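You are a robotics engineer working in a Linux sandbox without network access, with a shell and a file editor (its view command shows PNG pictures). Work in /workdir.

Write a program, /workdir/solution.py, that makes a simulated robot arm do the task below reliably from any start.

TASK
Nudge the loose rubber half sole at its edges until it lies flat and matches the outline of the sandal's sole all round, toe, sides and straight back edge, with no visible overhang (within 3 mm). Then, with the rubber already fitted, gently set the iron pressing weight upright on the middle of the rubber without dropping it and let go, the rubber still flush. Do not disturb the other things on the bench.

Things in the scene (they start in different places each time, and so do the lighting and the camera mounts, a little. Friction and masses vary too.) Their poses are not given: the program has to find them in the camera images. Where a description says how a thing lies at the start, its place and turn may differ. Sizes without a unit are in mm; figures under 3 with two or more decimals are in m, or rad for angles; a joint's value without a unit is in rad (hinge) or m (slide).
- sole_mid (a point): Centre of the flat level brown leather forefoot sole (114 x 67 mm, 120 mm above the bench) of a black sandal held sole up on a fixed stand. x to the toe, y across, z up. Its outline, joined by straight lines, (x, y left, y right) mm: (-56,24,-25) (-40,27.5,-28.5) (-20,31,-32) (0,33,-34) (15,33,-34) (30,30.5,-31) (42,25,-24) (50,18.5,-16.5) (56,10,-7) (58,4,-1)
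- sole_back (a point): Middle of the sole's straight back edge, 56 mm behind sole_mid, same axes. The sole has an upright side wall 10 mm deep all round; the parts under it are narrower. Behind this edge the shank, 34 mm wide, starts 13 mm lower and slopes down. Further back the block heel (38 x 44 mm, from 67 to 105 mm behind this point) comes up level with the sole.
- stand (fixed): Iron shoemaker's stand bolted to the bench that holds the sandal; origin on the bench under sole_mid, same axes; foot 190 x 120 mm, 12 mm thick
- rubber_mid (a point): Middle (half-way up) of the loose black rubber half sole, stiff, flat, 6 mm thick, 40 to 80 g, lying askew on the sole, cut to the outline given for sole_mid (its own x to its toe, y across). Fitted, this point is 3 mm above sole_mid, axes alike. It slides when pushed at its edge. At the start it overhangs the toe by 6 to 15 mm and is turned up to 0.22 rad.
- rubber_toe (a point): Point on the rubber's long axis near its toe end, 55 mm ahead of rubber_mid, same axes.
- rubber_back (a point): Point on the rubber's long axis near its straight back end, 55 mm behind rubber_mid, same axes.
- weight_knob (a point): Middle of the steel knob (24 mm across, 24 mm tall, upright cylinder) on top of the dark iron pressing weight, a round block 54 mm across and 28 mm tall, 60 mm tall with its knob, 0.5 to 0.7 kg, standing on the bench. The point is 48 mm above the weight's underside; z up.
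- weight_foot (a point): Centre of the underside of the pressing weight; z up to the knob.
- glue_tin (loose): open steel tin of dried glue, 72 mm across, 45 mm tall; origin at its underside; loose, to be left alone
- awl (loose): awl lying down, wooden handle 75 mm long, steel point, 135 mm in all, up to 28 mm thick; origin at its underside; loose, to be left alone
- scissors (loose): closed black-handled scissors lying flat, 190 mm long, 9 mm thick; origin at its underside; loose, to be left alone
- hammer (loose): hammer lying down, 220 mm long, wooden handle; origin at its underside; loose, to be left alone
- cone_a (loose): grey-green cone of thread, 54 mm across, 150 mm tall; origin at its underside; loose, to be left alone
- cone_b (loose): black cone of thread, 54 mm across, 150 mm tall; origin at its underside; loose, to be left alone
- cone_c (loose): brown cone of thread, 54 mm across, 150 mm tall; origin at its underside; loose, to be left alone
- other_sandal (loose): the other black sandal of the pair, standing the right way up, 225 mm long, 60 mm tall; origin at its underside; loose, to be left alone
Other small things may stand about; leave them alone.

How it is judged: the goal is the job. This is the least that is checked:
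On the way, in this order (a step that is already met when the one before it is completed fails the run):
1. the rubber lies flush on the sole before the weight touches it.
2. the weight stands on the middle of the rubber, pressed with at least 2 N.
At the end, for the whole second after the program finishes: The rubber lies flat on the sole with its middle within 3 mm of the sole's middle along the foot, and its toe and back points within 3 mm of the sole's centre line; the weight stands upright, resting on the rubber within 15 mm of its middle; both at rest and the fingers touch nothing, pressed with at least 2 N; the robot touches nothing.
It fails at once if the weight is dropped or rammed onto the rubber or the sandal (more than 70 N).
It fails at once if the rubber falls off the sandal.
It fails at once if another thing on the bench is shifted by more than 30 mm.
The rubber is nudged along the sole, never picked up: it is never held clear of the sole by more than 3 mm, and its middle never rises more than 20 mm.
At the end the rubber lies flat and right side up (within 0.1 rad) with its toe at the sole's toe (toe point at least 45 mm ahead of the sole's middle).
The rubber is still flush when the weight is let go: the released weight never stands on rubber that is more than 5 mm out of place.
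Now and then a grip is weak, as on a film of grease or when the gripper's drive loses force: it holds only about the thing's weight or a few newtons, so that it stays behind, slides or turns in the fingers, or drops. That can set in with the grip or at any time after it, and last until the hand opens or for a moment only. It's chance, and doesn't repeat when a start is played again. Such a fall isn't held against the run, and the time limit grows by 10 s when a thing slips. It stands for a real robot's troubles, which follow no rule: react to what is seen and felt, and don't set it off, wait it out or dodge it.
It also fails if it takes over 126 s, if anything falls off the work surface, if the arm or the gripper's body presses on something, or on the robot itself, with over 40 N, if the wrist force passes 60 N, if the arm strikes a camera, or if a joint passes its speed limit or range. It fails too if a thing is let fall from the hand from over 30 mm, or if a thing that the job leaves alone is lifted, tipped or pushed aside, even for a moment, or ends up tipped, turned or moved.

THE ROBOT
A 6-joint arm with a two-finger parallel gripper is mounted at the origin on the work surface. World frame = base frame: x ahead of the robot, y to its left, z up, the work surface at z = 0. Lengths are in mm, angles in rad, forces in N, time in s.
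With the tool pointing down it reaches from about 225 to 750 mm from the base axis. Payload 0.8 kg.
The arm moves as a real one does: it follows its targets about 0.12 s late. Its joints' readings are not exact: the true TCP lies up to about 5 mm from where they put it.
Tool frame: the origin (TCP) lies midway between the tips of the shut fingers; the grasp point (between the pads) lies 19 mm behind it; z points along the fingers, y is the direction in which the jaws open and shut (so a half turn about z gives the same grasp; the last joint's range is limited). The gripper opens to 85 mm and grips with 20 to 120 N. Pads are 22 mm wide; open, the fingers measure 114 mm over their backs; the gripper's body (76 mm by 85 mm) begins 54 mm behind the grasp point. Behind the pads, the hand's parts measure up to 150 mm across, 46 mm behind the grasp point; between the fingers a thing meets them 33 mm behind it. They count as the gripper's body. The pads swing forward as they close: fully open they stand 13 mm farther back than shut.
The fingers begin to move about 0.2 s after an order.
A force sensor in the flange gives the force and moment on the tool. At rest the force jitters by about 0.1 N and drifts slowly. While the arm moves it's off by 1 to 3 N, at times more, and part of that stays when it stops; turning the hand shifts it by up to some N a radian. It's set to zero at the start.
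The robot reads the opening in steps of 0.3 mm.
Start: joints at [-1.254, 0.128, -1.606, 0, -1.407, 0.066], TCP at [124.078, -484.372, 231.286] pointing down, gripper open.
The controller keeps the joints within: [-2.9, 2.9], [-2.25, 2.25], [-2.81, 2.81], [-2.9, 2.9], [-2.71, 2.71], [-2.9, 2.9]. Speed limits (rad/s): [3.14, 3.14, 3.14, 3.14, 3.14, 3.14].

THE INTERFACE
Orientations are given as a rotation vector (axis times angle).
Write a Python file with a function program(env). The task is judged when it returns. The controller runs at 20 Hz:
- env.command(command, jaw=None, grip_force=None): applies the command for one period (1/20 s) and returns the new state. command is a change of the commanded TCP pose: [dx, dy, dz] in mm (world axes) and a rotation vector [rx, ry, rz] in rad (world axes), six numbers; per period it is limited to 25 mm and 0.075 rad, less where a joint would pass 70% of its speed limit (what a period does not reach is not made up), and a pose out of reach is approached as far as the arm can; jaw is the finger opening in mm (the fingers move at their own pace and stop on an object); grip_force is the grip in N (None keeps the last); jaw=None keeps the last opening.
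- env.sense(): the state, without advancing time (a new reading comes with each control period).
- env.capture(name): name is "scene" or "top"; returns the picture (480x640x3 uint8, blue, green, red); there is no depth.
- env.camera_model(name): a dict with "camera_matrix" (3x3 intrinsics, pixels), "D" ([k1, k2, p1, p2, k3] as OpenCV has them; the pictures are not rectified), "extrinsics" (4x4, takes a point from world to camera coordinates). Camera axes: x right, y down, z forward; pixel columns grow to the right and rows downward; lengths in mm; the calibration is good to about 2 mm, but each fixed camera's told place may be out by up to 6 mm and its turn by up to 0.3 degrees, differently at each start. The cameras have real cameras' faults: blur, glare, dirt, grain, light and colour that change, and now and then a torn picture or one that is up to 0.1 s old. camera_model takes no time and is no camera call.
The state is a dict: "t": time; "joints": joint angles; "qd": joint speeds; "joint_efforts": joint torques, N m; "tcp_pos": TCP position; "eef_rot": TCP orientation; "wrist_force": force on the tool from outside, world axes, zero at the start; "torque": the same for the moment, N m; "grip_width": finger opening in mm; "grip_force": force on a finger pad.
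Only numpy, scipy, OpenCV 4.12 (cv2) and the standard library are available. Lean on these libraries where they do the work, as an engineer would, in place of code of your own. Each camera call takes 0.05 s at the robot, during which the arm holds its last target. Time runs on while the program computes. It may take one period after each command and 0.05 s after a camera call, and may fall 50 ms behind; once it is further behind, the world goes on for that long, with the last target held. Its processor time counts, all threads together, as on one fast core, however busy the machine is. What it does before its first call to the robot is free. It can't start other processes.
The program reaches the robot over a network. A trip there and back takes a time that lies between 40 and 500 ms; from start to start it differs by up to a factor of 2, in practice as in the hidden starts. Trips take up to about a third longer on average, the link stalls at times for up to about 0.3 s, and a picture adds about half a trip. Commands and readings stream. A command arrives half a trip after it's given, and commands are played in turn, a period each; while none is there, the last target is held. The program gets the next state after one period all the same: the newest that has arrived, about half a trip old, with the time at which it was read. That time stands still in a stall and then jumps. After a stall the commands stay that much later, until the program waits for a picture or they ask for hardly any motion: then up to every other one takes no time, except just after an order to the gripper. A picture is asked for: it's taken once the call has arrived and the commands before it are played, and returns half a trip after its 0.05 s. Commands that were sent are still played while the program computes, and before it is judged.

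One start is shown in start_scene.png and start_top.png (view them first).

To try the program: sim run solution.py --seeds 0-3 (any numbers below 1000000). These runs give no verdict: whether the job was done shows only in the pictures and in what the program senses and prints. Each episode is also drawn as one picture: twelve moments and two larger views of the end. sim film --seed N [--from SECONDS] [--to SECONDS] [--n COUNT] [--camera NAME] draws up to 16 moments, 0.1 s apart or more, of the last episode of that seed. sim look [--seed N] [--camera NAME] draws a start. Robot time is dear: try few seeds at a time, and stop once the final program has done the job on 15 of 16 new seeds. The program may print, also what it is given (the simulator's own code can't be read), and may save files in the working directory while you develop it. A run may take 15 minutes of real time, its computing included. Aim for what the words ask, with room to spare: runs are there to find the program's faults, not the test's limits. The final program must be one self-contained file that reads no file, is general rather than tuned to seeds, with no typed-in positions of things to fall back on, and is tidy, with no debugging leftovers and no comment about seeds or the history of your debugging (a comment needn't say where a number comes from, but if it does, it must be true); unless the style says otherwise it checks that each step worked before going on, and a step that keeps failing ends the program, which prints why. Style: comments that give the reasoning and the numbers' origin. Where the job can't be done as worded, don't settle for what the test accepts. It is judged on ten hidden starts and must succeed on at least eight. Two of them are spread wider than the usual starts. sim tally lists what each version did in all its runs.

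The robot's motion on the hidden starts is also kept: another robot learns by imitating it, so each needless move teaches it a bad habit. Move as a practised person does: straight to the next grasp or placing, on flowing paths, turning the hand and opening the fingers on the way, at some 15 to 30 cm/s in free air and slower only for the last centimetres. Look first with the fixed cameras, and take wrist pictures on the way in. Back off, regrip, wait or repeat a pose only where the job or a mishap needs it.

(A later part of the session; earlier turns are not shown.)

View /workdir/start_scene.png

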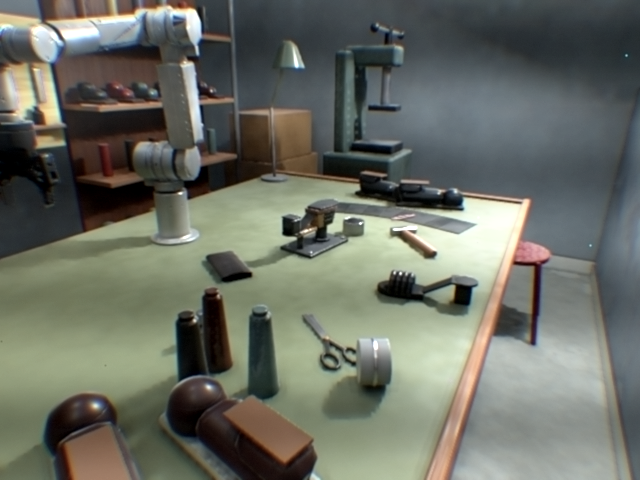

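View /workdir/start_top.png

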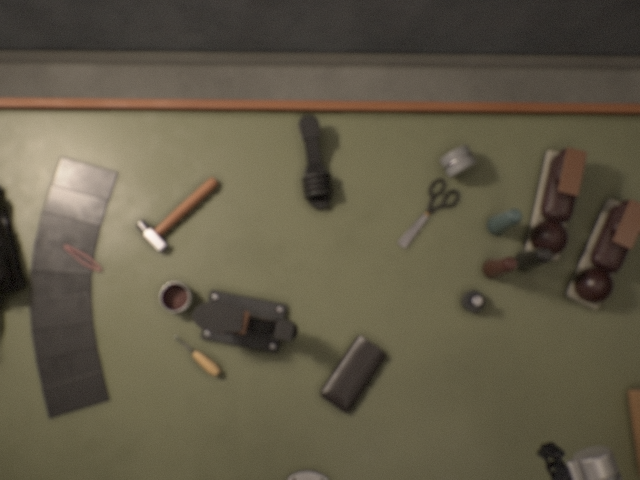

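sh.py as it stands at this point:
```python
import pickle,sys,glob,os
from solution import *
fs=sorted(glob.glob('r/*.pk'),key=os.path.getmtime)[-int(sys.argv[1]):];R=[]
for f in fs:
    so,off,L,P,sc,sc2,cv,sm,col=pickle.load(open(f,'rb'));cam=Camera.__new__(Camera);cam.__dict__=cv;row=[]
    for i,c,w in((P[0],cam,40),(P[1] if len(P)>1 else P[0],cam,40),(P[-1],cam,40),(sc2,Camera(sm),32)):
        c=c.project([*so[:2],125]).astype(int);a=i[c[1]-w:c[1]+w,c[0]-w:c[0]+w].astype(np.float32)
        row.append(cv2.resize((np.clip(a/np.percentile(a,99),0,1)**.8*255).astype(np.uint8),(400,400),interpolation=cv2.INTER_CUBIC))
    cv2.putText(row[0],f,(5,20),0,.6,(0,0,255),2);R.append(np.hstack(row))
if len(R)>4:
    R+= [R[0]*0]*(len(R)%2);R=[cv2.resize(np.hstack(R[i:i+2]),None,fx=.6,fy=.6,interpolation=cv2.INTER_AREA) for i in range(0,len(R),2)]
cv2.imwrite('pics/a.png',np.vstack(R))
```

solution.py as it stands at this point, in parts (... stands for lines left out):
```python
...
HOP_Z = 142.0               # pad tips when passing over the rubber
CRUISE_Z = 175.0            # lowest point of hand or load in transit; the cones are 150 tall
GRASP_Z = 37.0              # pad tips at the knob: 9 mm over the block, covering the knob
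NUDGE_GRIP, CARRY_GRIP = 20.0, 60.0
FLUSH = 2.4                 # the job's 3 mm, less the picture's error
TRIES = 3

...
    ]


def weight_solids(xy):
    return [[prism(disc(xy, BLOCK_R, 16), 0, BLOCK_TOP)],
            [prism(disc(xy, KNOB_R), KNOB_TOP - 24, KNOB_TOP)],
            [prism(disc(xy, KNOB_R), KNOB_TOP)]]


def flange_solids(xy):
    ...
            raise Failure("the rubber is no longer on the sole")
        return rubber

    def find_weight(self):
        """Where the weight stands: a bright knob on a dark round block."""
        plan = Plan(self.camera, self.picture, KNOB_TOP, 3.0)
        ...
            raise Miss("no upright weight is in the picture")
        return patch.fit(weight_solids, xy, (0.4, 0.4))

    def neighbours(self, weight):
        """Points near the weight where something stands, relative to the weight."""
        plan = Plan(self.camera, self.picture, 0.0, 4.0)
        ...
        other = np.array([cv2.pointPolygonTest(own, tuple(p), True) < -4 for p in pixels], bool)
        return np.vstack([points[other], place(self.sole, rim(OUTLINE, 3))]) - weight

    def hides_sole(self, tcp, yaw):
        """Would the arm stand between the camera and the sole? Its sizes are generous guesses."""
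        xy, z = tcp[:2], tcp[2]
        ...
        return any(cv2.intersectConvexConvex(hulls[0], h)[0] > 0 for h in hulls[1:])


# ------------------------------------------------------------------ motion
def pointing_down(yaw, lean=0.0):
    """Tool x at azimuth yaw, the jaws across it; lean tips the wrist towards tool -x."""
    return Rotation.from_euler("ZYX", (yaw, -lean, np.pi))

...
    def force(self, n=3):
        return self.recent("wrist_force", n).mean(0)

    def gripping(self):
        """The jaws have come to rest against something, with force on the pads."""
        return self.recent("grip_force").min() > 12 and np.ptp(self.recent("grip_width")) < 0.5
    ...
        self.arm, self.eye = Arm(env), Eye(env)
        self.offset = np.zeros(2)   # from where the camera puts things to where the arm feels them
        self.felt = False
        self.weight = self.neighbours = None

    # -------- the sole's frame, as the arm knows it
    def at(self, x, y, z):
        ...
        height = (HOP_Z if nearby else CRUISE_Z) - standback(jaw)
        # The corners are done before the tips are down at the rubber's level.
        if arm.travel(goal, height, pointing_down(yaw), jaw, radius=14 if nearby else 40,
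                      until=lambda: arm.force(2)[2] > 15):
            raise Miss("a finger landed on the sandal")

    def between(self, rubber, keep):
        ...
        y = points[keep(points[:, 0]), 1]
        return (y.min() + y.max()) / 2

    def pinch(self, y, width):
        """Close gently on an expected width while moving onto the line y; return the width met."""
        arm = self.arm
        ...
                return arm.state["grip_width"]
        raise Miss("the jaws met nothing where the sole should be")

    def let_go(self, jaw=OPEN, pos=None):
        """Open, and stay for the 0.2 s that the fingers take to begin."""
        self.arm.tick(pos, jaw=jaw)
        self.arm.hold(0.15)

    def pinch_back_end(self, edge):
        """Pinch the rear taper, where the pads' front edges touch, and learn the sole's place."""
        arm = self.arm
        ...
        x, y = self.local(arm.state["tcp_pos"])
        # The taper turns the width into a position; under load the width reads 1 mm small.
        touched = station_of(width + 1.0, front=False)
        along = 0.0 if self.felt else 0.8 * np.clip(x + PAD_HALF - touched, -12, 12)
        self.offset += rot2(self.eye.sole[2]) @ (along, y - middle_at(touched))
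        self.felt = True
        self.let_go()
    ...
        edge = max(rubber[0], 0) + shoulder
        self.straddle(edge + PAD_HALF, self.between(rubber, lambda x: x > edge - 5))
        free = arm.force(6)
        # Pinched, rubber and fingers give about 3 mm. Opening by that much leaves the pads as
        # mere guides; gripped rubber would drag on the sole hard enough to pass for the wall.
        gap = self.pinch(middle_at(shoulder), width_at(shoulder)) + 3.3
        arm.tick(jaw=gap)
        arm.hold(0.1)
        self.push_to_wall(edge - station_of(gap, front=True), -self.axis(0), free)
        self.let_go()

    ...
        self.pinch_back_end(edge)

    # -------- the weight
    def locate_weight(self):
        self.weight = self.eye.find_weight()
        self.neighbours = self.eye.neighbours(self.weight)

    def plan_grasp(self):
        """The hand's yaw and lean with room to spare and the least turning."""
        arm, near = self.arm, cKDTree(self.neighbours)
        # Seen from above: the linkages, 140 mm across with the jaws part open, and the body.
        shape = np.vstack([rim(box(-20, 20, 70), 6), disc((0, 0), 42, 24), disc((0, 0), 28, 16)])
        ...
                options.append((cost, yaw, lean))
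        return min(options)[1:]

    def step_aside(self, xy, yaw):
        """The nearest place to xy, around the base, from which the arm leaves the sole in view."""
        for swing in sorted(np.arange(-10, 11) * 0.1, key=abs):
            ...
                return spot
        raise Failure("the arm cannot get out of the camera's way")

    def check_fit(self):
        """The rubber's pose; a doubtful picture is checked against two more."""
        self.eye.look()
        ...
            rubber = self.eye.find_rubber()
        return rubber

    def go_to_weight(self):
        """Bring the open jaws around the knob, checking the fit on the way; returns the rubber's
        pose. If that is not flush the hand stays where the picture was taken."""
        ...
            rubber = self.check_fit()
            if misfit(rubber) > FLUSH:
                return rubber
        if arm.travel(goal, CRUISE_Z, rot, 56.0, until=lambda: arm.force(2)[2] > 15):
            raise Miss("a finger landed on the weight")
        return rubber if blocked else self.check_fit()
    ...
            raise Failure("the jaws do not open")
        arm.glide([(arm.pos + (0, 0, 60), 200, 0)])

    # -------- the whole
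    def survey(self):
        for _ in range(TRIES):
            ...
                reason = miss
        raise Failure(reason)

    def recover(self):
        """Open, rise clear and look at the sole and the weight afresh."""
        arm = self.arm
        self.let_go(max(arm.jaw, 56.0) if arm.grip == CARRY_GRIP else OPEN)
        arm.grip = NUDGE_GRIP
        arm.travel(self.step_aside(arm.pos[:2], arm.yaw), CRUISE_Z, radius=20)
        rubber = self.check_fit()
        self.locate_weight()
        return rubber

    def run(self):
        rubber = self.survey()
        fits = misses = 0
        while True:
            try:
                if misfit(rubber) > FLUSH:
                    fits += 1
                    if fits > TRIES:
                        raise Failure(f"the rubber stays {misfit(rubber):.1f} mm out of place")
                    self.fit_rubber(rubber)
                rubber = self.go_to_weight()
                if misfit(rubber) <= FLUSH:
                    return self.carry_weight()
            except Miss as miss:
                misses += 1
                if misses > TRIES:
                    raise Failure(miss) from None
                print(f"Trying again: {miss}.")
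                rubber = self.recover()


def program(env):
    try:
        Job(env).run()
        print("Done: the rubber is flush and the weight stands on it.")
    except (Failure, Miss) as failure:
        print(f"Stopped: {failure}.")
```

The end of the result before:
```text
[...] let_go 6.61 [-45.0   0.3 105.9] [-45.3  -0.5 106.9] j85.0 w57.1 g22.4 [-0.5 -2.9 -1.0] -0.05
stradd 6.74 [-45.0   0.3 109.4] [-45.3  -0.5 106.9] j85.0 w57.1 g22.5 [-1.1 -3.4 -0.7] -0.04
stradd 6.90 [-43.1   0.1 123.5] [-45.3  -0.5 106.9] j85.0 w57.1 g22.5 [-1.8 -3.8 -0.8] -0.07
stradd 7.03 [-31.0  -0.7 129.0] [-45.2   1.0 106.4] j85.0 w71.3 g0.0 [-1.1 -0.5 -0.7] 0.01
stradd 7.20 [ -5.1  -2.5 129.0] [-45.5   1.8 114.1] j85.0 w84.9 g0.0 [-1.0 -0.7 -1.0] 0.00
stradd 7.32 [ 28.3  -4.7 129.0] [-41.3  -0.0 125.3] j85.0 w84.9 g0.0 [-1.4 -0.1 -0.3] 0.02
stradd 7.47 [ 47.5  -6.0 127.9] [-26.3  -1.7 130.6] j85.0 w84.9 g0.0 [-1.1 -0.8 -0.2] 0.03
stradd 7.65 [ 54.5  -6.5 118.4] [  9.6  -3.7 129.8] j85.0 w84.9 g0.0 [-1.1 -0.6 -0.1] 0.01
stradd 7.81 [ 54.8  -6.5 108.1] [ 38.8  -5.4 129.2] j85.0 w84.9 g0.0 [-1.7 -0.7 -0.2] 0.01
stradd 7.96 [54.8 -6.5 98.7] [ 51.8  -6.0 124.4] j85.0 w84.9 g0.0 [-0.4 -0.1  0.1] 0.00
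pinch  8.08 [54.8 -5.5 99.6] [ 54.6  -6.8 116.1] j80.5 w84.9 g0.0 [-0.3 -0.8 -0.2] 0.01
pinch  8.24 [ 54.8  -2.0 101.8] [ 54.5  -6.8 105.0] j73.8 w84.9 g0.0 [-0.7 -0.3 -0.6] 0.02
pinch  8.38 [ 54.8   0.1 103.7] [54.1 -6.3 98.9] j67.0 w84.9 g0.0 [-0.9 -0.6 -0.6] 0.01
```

```bash
cd /workdir; python3 - <<'E'
s=open('solution.py').read()
def rep(a,b):
    global s
    assert a in s,a
    s=s.replace(a,b)
def block(a,b,new):
    global s
    i=s.index(a);j=s.index(b,i);s=s[:i]+new+s[j:]

block("    def pinch(self","    def let_go",'''    def pinch(self, y, width, ahead=0.0):
        """Close gently on an expected width, meanwhile moving onto the line y and `ahead` along
        the sole. Returns the width at which the jaws stop."""
        arm = self.arm
        start, jaw0, tightest = arm.pos, arm.jaw, width - 14
        shift = ahead * self.axis(0) + (y - self.local(start)[1]) * self.axis(1)
        give = np.zeros(3)
        for i in range(1, 70):
            jaw = max(jaw0 - 45 * PERIOD * i, tightest)     # each pad comes in at 22 mm/s
            if arm.state["grip_force"] > 2 and jaw < width:
                # The fixed sole pulls the hand to its middle: follow rather than resist.
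                give += 0.1 * np.dot(arm.state["tcp_pos"] - arm.pos, self.axis(1)) * self.axis(1)
            # Rise as the pads swing down, or they would drag the rubber's overhang down too.
            rise = standback(jaw0) - standback(max(jaw, width))
            done = min((jaw0 - jaw) / (jaw0 - width), 1)
            arm.tick(start + shift * done + give + (0, 0, rise), jaw=jaw)
            # A weak or slipping grip builds no force, but its jaws come to rest all the same.
            widths = arm.recent("grip_width", 7)
            at_rest = jaw == tightest and widths.max() < jaw0 - 10 and np.ptp(widths) < 0.5
            if at_rest or (jaw < width and arm.gripping()):
                return widths[-1]
        raise Miss("the jaws do not close")

''')
rep('''        along = 0.0 if self.felt else 0.8 * np.clip(x + PAD_HALF - touched, -12, 12)
''','''        # That is about twice as exact as the picture, but only for a firm pinch.
        fresh = arm.gripping() and not self.felt
        along = 0.8 * np.clip(x + PAD_HALF - touched, -12, 12) if fresh else 0.0
''')
block("        # Pinched, rubber and fingers","        self.push_to_wall(edge",'''        # Turning the toe in works the rubber back by about half the sideways travel; where that
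        # would use up the overhang, the pads carry it forward as they close.
        ahead = np.clip(0.55 * abs(place(rubber, (shoulder, 0))[1]) + 4 - rubber[0], 0, 5)
        gap = self.pinch(middle_at(shoulder), width_at(shoulder), ahead)
        # Pinched, rubber and fingers give about 3 mm. Opening a little more leaves the pads as
        # mere guides; gripped rubber would drag on the sole hard enough to pass for the wall.
        # If the rubber slid deeper between the pads instead, it lies loose in them already.
        if arm.state["grip_force"] > 5:
            gap += 3.5
        arm.tick(arm.pos + (0, 0, 0.5), jaw=gap)
        arm.hold(0.1)
''')
rep("self.push_to_wall(edge - station_of","self.push_to_wall(edge + ahead - station_of")

rep('''def weight_solids(xy):
    return [[prism(disc(xy, BLOCK_R, 16), 0, BLOCK_TOP)],
            [prism(disc(xy, KNOB_R), KNOB_TOP - 24, KNOB_TOP)],
            [prism(disc(xy, KNOB_R), KNOB_TOP)]]
''','''def weight_solids(xy, z=0.0):
    return [[prism(disc(xy, BLOCK_R, 16), z, z + BLOCK_TOP)],
            [prism(disc(xy, KNOB_R), z + KNOB_TOP - 24, z + KNOB_TOP)],
            [prism(disc(xy, KNOB_R), z + KNOB_TOP)]]
''')
block("    def find_weight(self)","    def neighbours",'''    def find_weight(self, z=0.0):
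        """Where the weight stands upright on the bench (z = 0) or on the rubber, or None.

        It shows as a bright knob on a dark round block.
        """
        def draw(xy):
            return weight_solids(xy, z)

        plan = Plan(self.camera, self.picture, z + KNOB_TOP, 3.0)
        if z > 0:
            plan.searched = np.linalg.norm(plan.xy - self.sole[:2], axis=2) < 55
        light = np.log(plan.image.mean(2) + 8)
        spots = cv2.GaussianBlur(light, (0, 0), 2.0) - cv2.GaussianBlur(light, (0, 0), 5.0)
        bolts = self.camera.project(prism(place(self.sole, BOLTS), 15))
        trials = []
        for i in plan.peaks(spots, 30, 15):
            xy = plan.xy[i]
            if np.hypot(*(bolts - self.camera.project((*xy, z + KNOB_TOP))).T).min() < 4:
                continue
            patch = Patch(self.camera, self.picture, draw(xy), 5)
            block, _, knob = patch.compare(draw(xy))[1][:, 0]
            if (block < 0 or z > 0) and knob > block + 20:
                trials.append((patch.explained(draw(xy)), xy, patch))
        # Other bright spots scored up to about 0.5, the weight from about 0.7.
        score, xy, patch = max(trials, key=lambda t: t[0], default=(0, None, None))
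        return np.r_[patch.fit(draw, xy, (0.4, 0.4)), z] if score > 0.55 else None

''')
block("    def hides_sole","\n\n# ------------------------------------------------------------------ motion",'''    def hidden(self, tcp, yaw, spot=None):
        """Would the arm hide the sole, or the bench around spot? Its sizes are generous guesses."""
        def outline(solid):
            return cv2.convexHull(self.camera.project(solid).astype(np.float32))

        xy, z = tcp[:2], tcp[2]
        arm = [prism(place((*xy, yaw), box(-20, 20, 70)), z + 40, z + 110),
               prism(disc(xy, 45), z + 70, z + 350),
               np.vstack([prism(disc(xy, 55), z + 330), prism(disc(0.3 * xy, 65), 550, 720)])]
        areas = [prism(place(self.sole, OUTLINE * 1.15), SOLE_Z)]
        if spot is not None:
            areas.append(prism(disc(spot, 90), 0))
        return any(cv2.intersectConvexConvex(outline(a), outline(b))[0] > 0
                   for a in areas for b in arm)
''')
rep("self.weight = self.neighbours = None","self.weight = self.neighbours = None\n        self.empty = 0.0            # upward wrist force with nothing in the hand")
block("    def locate_weight","    def plan_grasp",'''    def locate_weight(self):
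        self.weight = self.eye.find_weight()
        if self.weight is None:
            raise Miss("no upright weight is in the picture")
        self.neighbours = self.eye.neighbours(self.weight[:2])

''')
block("    def step_aside","    def check_fit",'''    def step_aside(self, xy, yaw, spot=None):
        """The nearest place to xy, around the base, that leaves the sole and spot in view."""
        for swing in sorted(np.arange(-15, 16) * 0.1, key=abs):
            aside = np.r_[rot2(swing) @ xy, max(CRUISE_Z, self.arm.pos[2])]
            if abs(self.arm.wrist_angle(aside, yaw)) < 2.8 and not self.eye.hidden(aside, yaw, spot):
                return aside
        raise Failure("the arm cannot get out of the camera's way")

''')
block("    def go_to_weight","    # -------- the whole",'''    def grip_weight(self):
        """Go and grip the knob, checking the fit on the way. Returns the rubber's pose; if that
        is not flush the hand is left open."""
        arm = self.arm
        yaw, lean = self.plan_grasp()
        rot = pointing_down(yaw, lean)
        # The point 11 mm behind the pads' tips goes on the knob's middle.
        goal = self.weight + (*self.offset, GRASP_Z + 11) + rot.apply((0, 0, 11))
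        rubber = None
        if self.eye.hidden(goal, yaw):
            arm.travel(self.step_aside(goal[:2], yaw), CRUISE_Z, rot, KNOB_JAW)
            rubber = self.check_fit()
            if misfit(rubber) > FLUSH:
                return rubber
        if arm.travel(goal, CRUISE_Z, rot, KNOB_JAW, until=arm.bumped):
            raise Miss("a finger landed on something beside the knob")
        self.empty = arm.force(8)[2]
        arm.grip = CARRY_GRIP
        arm.tick(jaw=14.0)
        if rubber is None:
            rubber = self.check_fit()       # while the jaws close
        if misfit(rubber) > FLUSH:
            self.let_go(KNOB_JAW)
        elif not arm.hold(2.0, arm.gripping) or not 19 < arm.state["grip_width"] < 27:
            raise Miss(f"no firm grip on the knob (jaws at {arm.state['grip_width']:.0f} mm)")
        return rubber

    def carry_weight(self):
        """Carry the gripped weight over, set it down by feel and let go."""
        arm = self.arm
        taken = arm.state["tcp_pos"][2]
        hang = taken - self.weight[2]       # from the TCP down to the weight's underside
        goal = self.at(0, 0, RUBBER_Z + hang) + np.r_[arm.rot.apply((0, 0, 11))[:2], 0]

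        def shut():
            return arm.state["grip_width"] < 19

        def lost():
            """The jaws have shut, or less than half the lightest weight hangs in them."""
            aloft = arm.recent("tcp_pos", 8)[:, 2].min() > taken + 15
            return shut() or (aloft and self.empty - arm.force(8)[2] < 2)

        def landed():
            return shut() or arm.force(2)[2] > self.empty + 1.5

        # The knob can have slid 20 mm down the pads unnoticed, so the slow part starts that high.
        while arm.travel(goal + (0, 0, 20), CRUISE_Z + hang - 5, radius=45, until=lost):
            # Motion upsets the force reading: make sure at rest before opening the hand.
            if shut() or not arm.hold(0.8, lambda: not lost()):
                raise Miss("the weight slipped out of the fingers")
        legs = [(goal + (0, 0, 3), 22, 0), (goal - (0, 0, 10), 7, 0)]
        if not (arm.glide(legs, until=landed) or arm.hold(0.6, landed)):
            raise Failure("the weight does not meet the rubber")
        if shut():
            raise Miss("the weight slipped out of the fingers")
        self.let_go(KNOB_JAW, np.r_[arm.pos[:2], arm.state["tcp_pos"][2]])
        if not arm.hold(1.5, lambda: arm.state["grip_width"] > 40):
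            raise Failure("the jaws do not open")
        arm.glide([(arm.pos + (0, 0, 60), 200, 0)])

''')
block("    def recover","\n\ndef program",'''    def recover(self):
        """After a mishap: open, rise clear and look again. Returns the rubber's pose, or None
        if the weight fell only the last little way and stands where it should."""
        arm = self.arm
        spot = arm.state["tcp_pos"][:2] if arm.grip == CARRY_GRIP else None
        self.let_go(OPEN if spot is None else KNOB_JAW)
        arm.travel(self.step_aside(arm.pos[:2], arm.yaw, spot), CRUISE_Z, radius=20)
        self.eye.look(2)
        if spot is not None:
            on_rubber = self.eye.find_weight(RUBBER_Z)
            if on_rubber is None:
                self.locate_weight()
            elif np.hypot(*(on_rubber[:2] - self.eye.sole[:2])) < 10:
                return None
            else:
                self.weight, self.neighbours = on_rubber, np.full((1, 2), 1e3)
        return self.eye.find_rubber()

    def run(self):
        rubber = self.survey()
        fits = misses = 0
        while rubber is not None:
            try:
                if misfit(rubber) > FLUSH or not self.felt:
                    fits += 1
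                    if fits > TRIES:
                        raise Failure(f"the rubber stays {misfit(rubber):.1f} mm out of place")
                    self.fit_rubber(rubber)
                rubber = self.grip_weight()
                if misfit(rubber) <= FLUSH:
                    self.carry_weight()
                    return
            except Miss as miss:
                misses += 1
                if misses > TRIES:
                    raise
                print(f"Trying again: {miss}.")
                rubber = self.recover()
''')
rep('''        self.arm.tick(pos, jaw=jaw)
        self.arm.hold(0.15)
''','''        self.arm.tick(pos, jaw=jaw)
        self.arm.hold(0.15)
        self.arm.grip = NUDGE_GRIP
''')
rep("until=lambda: arm.force(2)[2] > 15):\n            raise Miss(\"a finger landed on the sandal\")","until=arm.bumped):\n            raise Miss(\"a finger landed on the sandal\")")
rep('''    def gripping(self):''','''    def bumped(self):
        """The fingers have come down on something. A reading from a pinch just ended, which
        can show as much force, does not count."""
        return self.force(2)[2] > 15 and self.state["grip_force"] < 10

    def gripping(self):''')
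rep("NUDGE_GRIP, CARRY_GRIP = 20.0, 60.0\n","KNOB_JAW = 56.0             # 16 mm to spare each side of the knob\nNUDGE_GRIP, CARRY_GRIP = 20.0, 60.0\n")
open('solution.py','w').write(s)
t=open('tail.py').read().replace("go_to_weight","grip_weight")
open('tail.py','w').write(t)
E
cat solution.py tail.py > dev.py; sim run dev.py --seeds 4-11 | cut -c1-120 | grep -v -e drawn -e plan_grasp -e swing_; python3 sh.py 8
```

View /workdir/pics/a.png

```text
seed 4: ran (29.29 s, 1.52 s of it while the program computed)
  peaks (forces smoothed over 0.04 s; joint_speed as a share of its limit): {'wrist_N': 14.36, 'joint_speed': 0.31}
  printed:
      0.0 find_sandal [ 9.02 -2.69 -0.13] 
      0.0 find_weight [ 525.33 -313.38    0.  ] 
      6.8 pinch 56.376000000000005 off [0. 0.] tcp [-44.7   -1.61] F [ 3.03 -0.54 -0.19]
      9.8 pinch 51.504 off [ 1.89 -1.11] tcp [55.23 -0.63] F [0.83 0.64 4.98]
     11.4 push_to_wall  off [ 1.89 -1.11] tcp [45.43 -0.04] F [2.27 8.86 2.64]
     13.7 pinch 56.028 off [ 1.89 -1.11] tcp [-47.4   -0.56] F [-1.19  2.36  0.06]
     16.9 find_rubber [-0.92 -0.69 -0.02] 
     23.8 carry_weight  off [ 1.89 -1.17] tcp [-0.42  0.21] F [ 0.64  1.43 -0.6 ]
    DONE 23.825
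    sole [640.9  131.79   1.21] ring [-3.93  4.22  0.  ] offw [1.76 1.36]
    r/640_131.pk
seed 5: ran (30.22 s, 1.49 s of it while the program computed)
  peaks (forces smoothed over 0.04 s; joint_speed as a share of its limit): {'wrist_N': 22.4, 'joint_speed': 0.3}
  printed:
      0.0 find_sandal [ 5.76  0.73 -0.23] 
      0.0 find_weight [442.54 406.05   0.  ] 
      7.3 pinch 56.724000000000004 off [0. 0.] tcp [-44.75  -1.59] F [1.7  0.37 2.59]
     10.3 pinch 49.068 off [ 1.06 -1.09] tcp [54.03 -0.28] F [ 1.6  -0.76  4.54]
     12.0 push_to_wall  off [ 1.06 -1.09] tcp [47.43  0.27] F [ 2.06  7.34 -0.53]
     14.4 pinch 56.376000000000005 off [ 1.06 -1.09] tcp [-47.41  -0.49] F [ 0.62 -0.15 -0.35]
     17.2 find_rubber [-1.24  0.38  0.02] 
     24.0 carry_weight  off [ 1.06 -1.07] tcp [-0.65  0.02] F [ 0.96 -0.21 -0.26]
    DONE 23.9917
    sole [569.13 169.55   1.37] ring [0.48 4.64 0.  ] offw [1.26 0.83]
    r/569_169.pk
seed 6: ran (29.87 s, 1.32 s of it while the program computed)
  peaks (forces smoothed over 0.04 s; joint_speed as a share of its limit): {'wrist_N': 25.35, 'joint_speed': 0.3}
  printed:
      0.0 find_sandal [11.91  0.39 -0.05] 
      0.0 find_weight [526.53 418.22   0.  ] 
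      6.7 pinch 58.812000000000005 off [0. 0.] tcp [-44.    -2.36] F [ 5.5  -1.83 -0.83]
      9.7 pinch 51.504 off [-3.12 -1.86] tcp [58.19 -0.37] F [-0.05 -2.1   3.89]
     11.8 push_to_wall  off [-3.12 -1.86] tcp [44.03 -0.48] F [ 3.56  6.12 -1.65]
     14.2 pinch 56.724000000000004 off [-3.12 -1.86] tcp [-47.42  -0.45] F [-1.36 -0.48  2.58]
     17.0 find_rubber [-0.72 -0.44 -0.01] 
     23.9 carry_weight  off [-3.12 -1.82] tcp [-0.53  0.24] F [ 0.58 -0.81 -0.17]
    DONE 23.9333
    sole [508.8  148.44   1.46] ring [-2.89 -4.89  0.  ] offw [ 1.46 -3.3 ]
    r/508_148.pk
seed 7: ran (53.26 s, 2.62 s of it while the program computed)
  peaks (forces smoothed over 0.04 s; joint_speed as a share of its limit): {'wrist_N': 11.43, 'joint_speed': 0.3}
  printed:
      0.0 find_sandal [7.65 4.97 0.16] 
      0.0 find_weight [506.53 249.93   0.  ] 
      6.9 pinch 58.116 off [0. 0.] tcp [-44.77  -3.43] F [ 8.37 -1.84 -2.76]
     10.0 pinch 43.848 off [-2.14 -2.93] tcp [55.56 -0.27] F [-1.22 -0.51  4.71]
     11.9 push_to_wall  off [-2.14 -2.93] tcp [50.6   0.02] F [ 5.06  5.05 -2.35]
     14.5 pinch 56.724000000000004 off [-2.14 -2.93] tcp [-47.4   -0.52] F [-0.76 -1.42 -1.26]
     16.9 find_rubber [-0.79 -2.37  0.05] 
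     16.9 find_rubber [-0.74 -1.69  0.03] 
     22.8 pinch 46.284 off [-2.14 -2.95] tcp [50.7  -0.16] F [ 0.39 -1.12  1.31]
     24.4 push_to_wall  off [-2.14 -2.95] tcp [48.82 -0.12] F [ 3.63  5.22 -1.27]
     26.8 pinch 56.724000000000004 off [-2.14 -2.95] tcp [-47.38  -0.5 ] F [-0.52 -0.8  -1.44]
     29.2 find_rubber [-1.97 -2.01  0.05] 
     29.2 find_rubber [-1.64 -1.18  0.03] 
     34.7 push_to_wall  off [-2.14 -2.96] tcp [-70.13  -0.9 ] F [-3.9  -8.91  2.4 ]
     34.7 push_forward  off [-2.14 -2.96] tcp [-70.13  -0.9 ] F [-3.9  -8.91  2.4 ]
     37.6 pinch 47.328 off [-2.14 -2.96] tcp [49.78 -0.19] F [ 0.68 -1.08 -1.76]
     39.3 push_to_wall  off [-2.14 -2.96] tcp [47.78 -0.13] F [ 4.85  6.17 -1.3 ]
     41.7 pinch 56.724000000000004 off [-2.14 -2.96] tcp [-47.41  -0.5 ] F [-1.49 -0.95 -0.89]
     44.1 find_rubber [ 1.3  -3.68  0.12] 
     44.1 find_rubber [ 1.11 -1.7   0.06] 
    STOPPED the rubber stays 4.8 mm out of place
    sole [619.67 128.89   1.28] ring [-0.86 -2.39  0.  ] offw [ 2.22 -2.9 ]
    r/619_128.pk
seed 8: ran (35.08 s, 2.47 s of it while the program computed)
  peaks (forces smoothed over 0.04 s; joint_speed as a share of its limit): {'wrist_N': 20.83, 'joint_speed': 0.23}
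  printed:
      0.0 find_sandal [10.68 -1.65 -0.04] 
      0.0 find_weight [430.78 300.06   0.  ] 
      7.6 pinch 57.071999999999996 off [0. 0.] tcp [-45.5    0.34] F [-4.37  1.32  2.03]
     10.5 pinch 51.504 off [-0.34  0.84] tcp [56.37 -0.19] F [ 0.8  -0.65  4.9 ]
     12.4 push_to_wall  off [-0.34  0.84] tcp [44.7   0.05] F [-0.58  7.1  -0.1 ]
     14.9 pinch 56.376000000000005 off [-0.34  0.84] tcp [-47.31  -0.45] F [ 0.09  0.14 -2.6 ]
     17.3 find_rubber [-1.08  0.09 -0.01] 
    Trying again: the weight slipped out of the fingers.
     19.3 step_aside [363.8  378.63 179.79] off [-0.34  0.89] tcp [ 95.81 140.06] F [ 0.47  0.81 -0.22]
     20.1 find_weight  
     20.1 find_weight [427.93 299.48   0.  ] 
     20.1 find_rubber [-1.12  0.15 -0.01] 
     23.0 find_rubber [-1.1   0.03 -0.  ] 
     29.3 carry_weight  off [-0.34  0.89] tcp [-0.44  0.2 ] F [-0.09  0.57 -0.23]
    DONE 29.275
    sole [588.09 234.75   1.78] ring [-0.9  -0.18 -0.  ] offw [-0.8  -0.51]
    r/588_234.pk
seed 9: ran (33.08 s, 2.17 s of it while the program computed)
  peaks (forces smoothed over 0.04 s; joint_speed as a share of its limit): {'wrist_N': 13.72, 'joint_speed': 0.22}
  printed:
      0.0 find_sandal [10.34  6.36  0.18] 
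      0.0 find_weight [504.42 286.73   0.  ] 
      7.3 pinch 58.116 off [0. 0.] tcp [-41.57  -0.99] F [ 0.27  1.76 -0.49]
     10.4 pinch 47.328 off [ 0.42 -0.49] tcp [56.45 -0.1 ] F [-1.32 -0.66  3.07]
     12.5 push_to_wall  off [ 0.42 -0.49] tcp [48.33  0.06] F [-3.48  7.38  1.4 ]
     15.0 pinch 56.376000000000005 off [ 0.42 -0.49] tcp [-47.34  -0.49] F [ 0.24 -0.35 -2.68]
     18.2 find_rubber [ 0.64 -0.42  0.05] 
     18.2 find_rubber [0.32 0.53 0.02] 
     26.7 carry_weight  off [ 0.42 -0.47] tcp [-0.25  0.45] F [-0.26 -0.29 -0.87]
    DONE 26.6917
    sole [654.12 -55.25   1.77] ring [ 7.9   5.27 -0.  ] offw [0.38 0.5 ]
    r/654_-55.pk
seed 10: ran (26.51 s, 1.27 s of it while the program computed)
  peaks (forces smoothed over 0.04 s; joint_speed as a share of its limit): {'wrist_N': 18.99, 'joint_speed': 0.28}
  printed:
      0.0 find_sandal [ 8.79  0.54 -0.02] 
      0.0 find_weight [372.08 256.8    0.  ] 
      6.2 pinch 56.028 off [0. 0.] tcp [-48.17  -0.79] F [-0.55  0.42  1.85]
      9.2 pinch 53.592 off [-0.08 -0.29] tcp [54.62  0.  ] F [-1.37 -3.4   5.25]
     11.1 push_to_wall  off [-0.08 -0.29] tcp [42.72 -0.21] F [-0.93  7.71  0.81]
     13.4 pinch 56.376000000000005 off [-0.08 -0.29] tcp [-47.35  -0.5 ] F [-1.54  0.04  2.79]
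     15.8 find_rubber [-1.12  0.29  0.01] 
     21.7 carry_weight  off [-0.08 -0.29] tcp [-0.55  0.26] F [-0.42  0.57 -1.1 ]
    DONE 21.6917
    sole [426.14 119.69   1.69] ring [-0.42  3.78  0.  ] offw [ 0.3  -0.05]
    r/426_119.pk
seed 11: ran (69.38 s, 3.13 s of it while the program computed)
  peaks (forces smoothed over 0.04 s; joint_speed as a share of its limit): {'wrist_N': 23.58, 'joint_speed': 0.36}
  printed:
      0.0 find_sandal [12.2   6.66 -0.14] 
      0.0 find_weight [ 506.79 -388.6     0.  ] 
      7.6 pinch 58.464 off [0. 0.] tcp [-41.06  -2.9 ] F [ 2.71 -1.58  3.43]
     11.2 pinch 42.456 off [ 0.03 -2.4 ] tcp [61.55 -0.33] F [-0.74 -0.15  0.16]
     13.0 push_to_wall  off [ 0.03 -2.4 ] tcp [53.69  0.1 ] F [ 1.5   7.01 -1.86]
     15.5 pinch 56.724000000000004 off [ 0.03 -2.4 ] tcp [-47.22  -0.51] F [-1.77  0.65  0.22]
     19.1 find_rubber [18.76  1.89  0.27] 
     19.1 find_rubber [15.89  0.77  0.3 ] 
     26.3 pinch 61.596 off [ 0.03 -2.41] tcp [-33.14  -0.59] F [-0.67  0.29  2.43]
     29.7 pinch 42.456 off [ 0.03 -2.5 ] tcp [64.59 -0.13] F [-1.3  -0.02  0.49]
     31.6 push_to_wall  off [ 0.03 -2.5 ] tcp [53.7  0.2] F [ 1.33  6.87 -1.15]
     34.1 pinch 56.724000000000004 off [ 0.03 -2.5 ] tcp [-47.26  -0.4 ] F [-2.36  0.55  2.25]
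     37.6 find_rubber [-2.52 -0.85 -0.03] 
     37.6 find_rubber [-2.5  -0.73 -0.03] 
     44.6 push_to_wall  off [ 0.03 -2.41] tcp [-69.81  -0.68] F [ -7.71 -10.05   6.  ]
     44.6 push_forward  off [ 0.03 -2.41] tcp [-69.81  -0.68] F [ -7.71 -10.05   6.  ]
     47.7 pinch 46.284 off [ 0.03 -2.41] tcp [50.82  0.08] F [-1.12 -0.17  0.36]
     49.4 push_to_wall  off [ 0.03 -2.41] tcp [48.9  -0.03] F [ 2.58  7.8  -1.69]
     51.8 pinch 56.724000000000004 off [ 0.03 -2.41] tcp [-47.21  -0.5 ] F [-3.    0.46  3.14]
     55.3 find_rubber [-0.99  0.23  0.01] 
     63.3 carry_weight  off [ 0.03 -2.4 ] tcp [-0.41  0.22] F [-0.76  0.12 -0.66]
    DONE 63.275
    sole [505.89 167.57   1.18] ring [-7.68  0.2  -0.  ] offw [ 2.23 -0.89]
    r/505_167.pk
8 run
```

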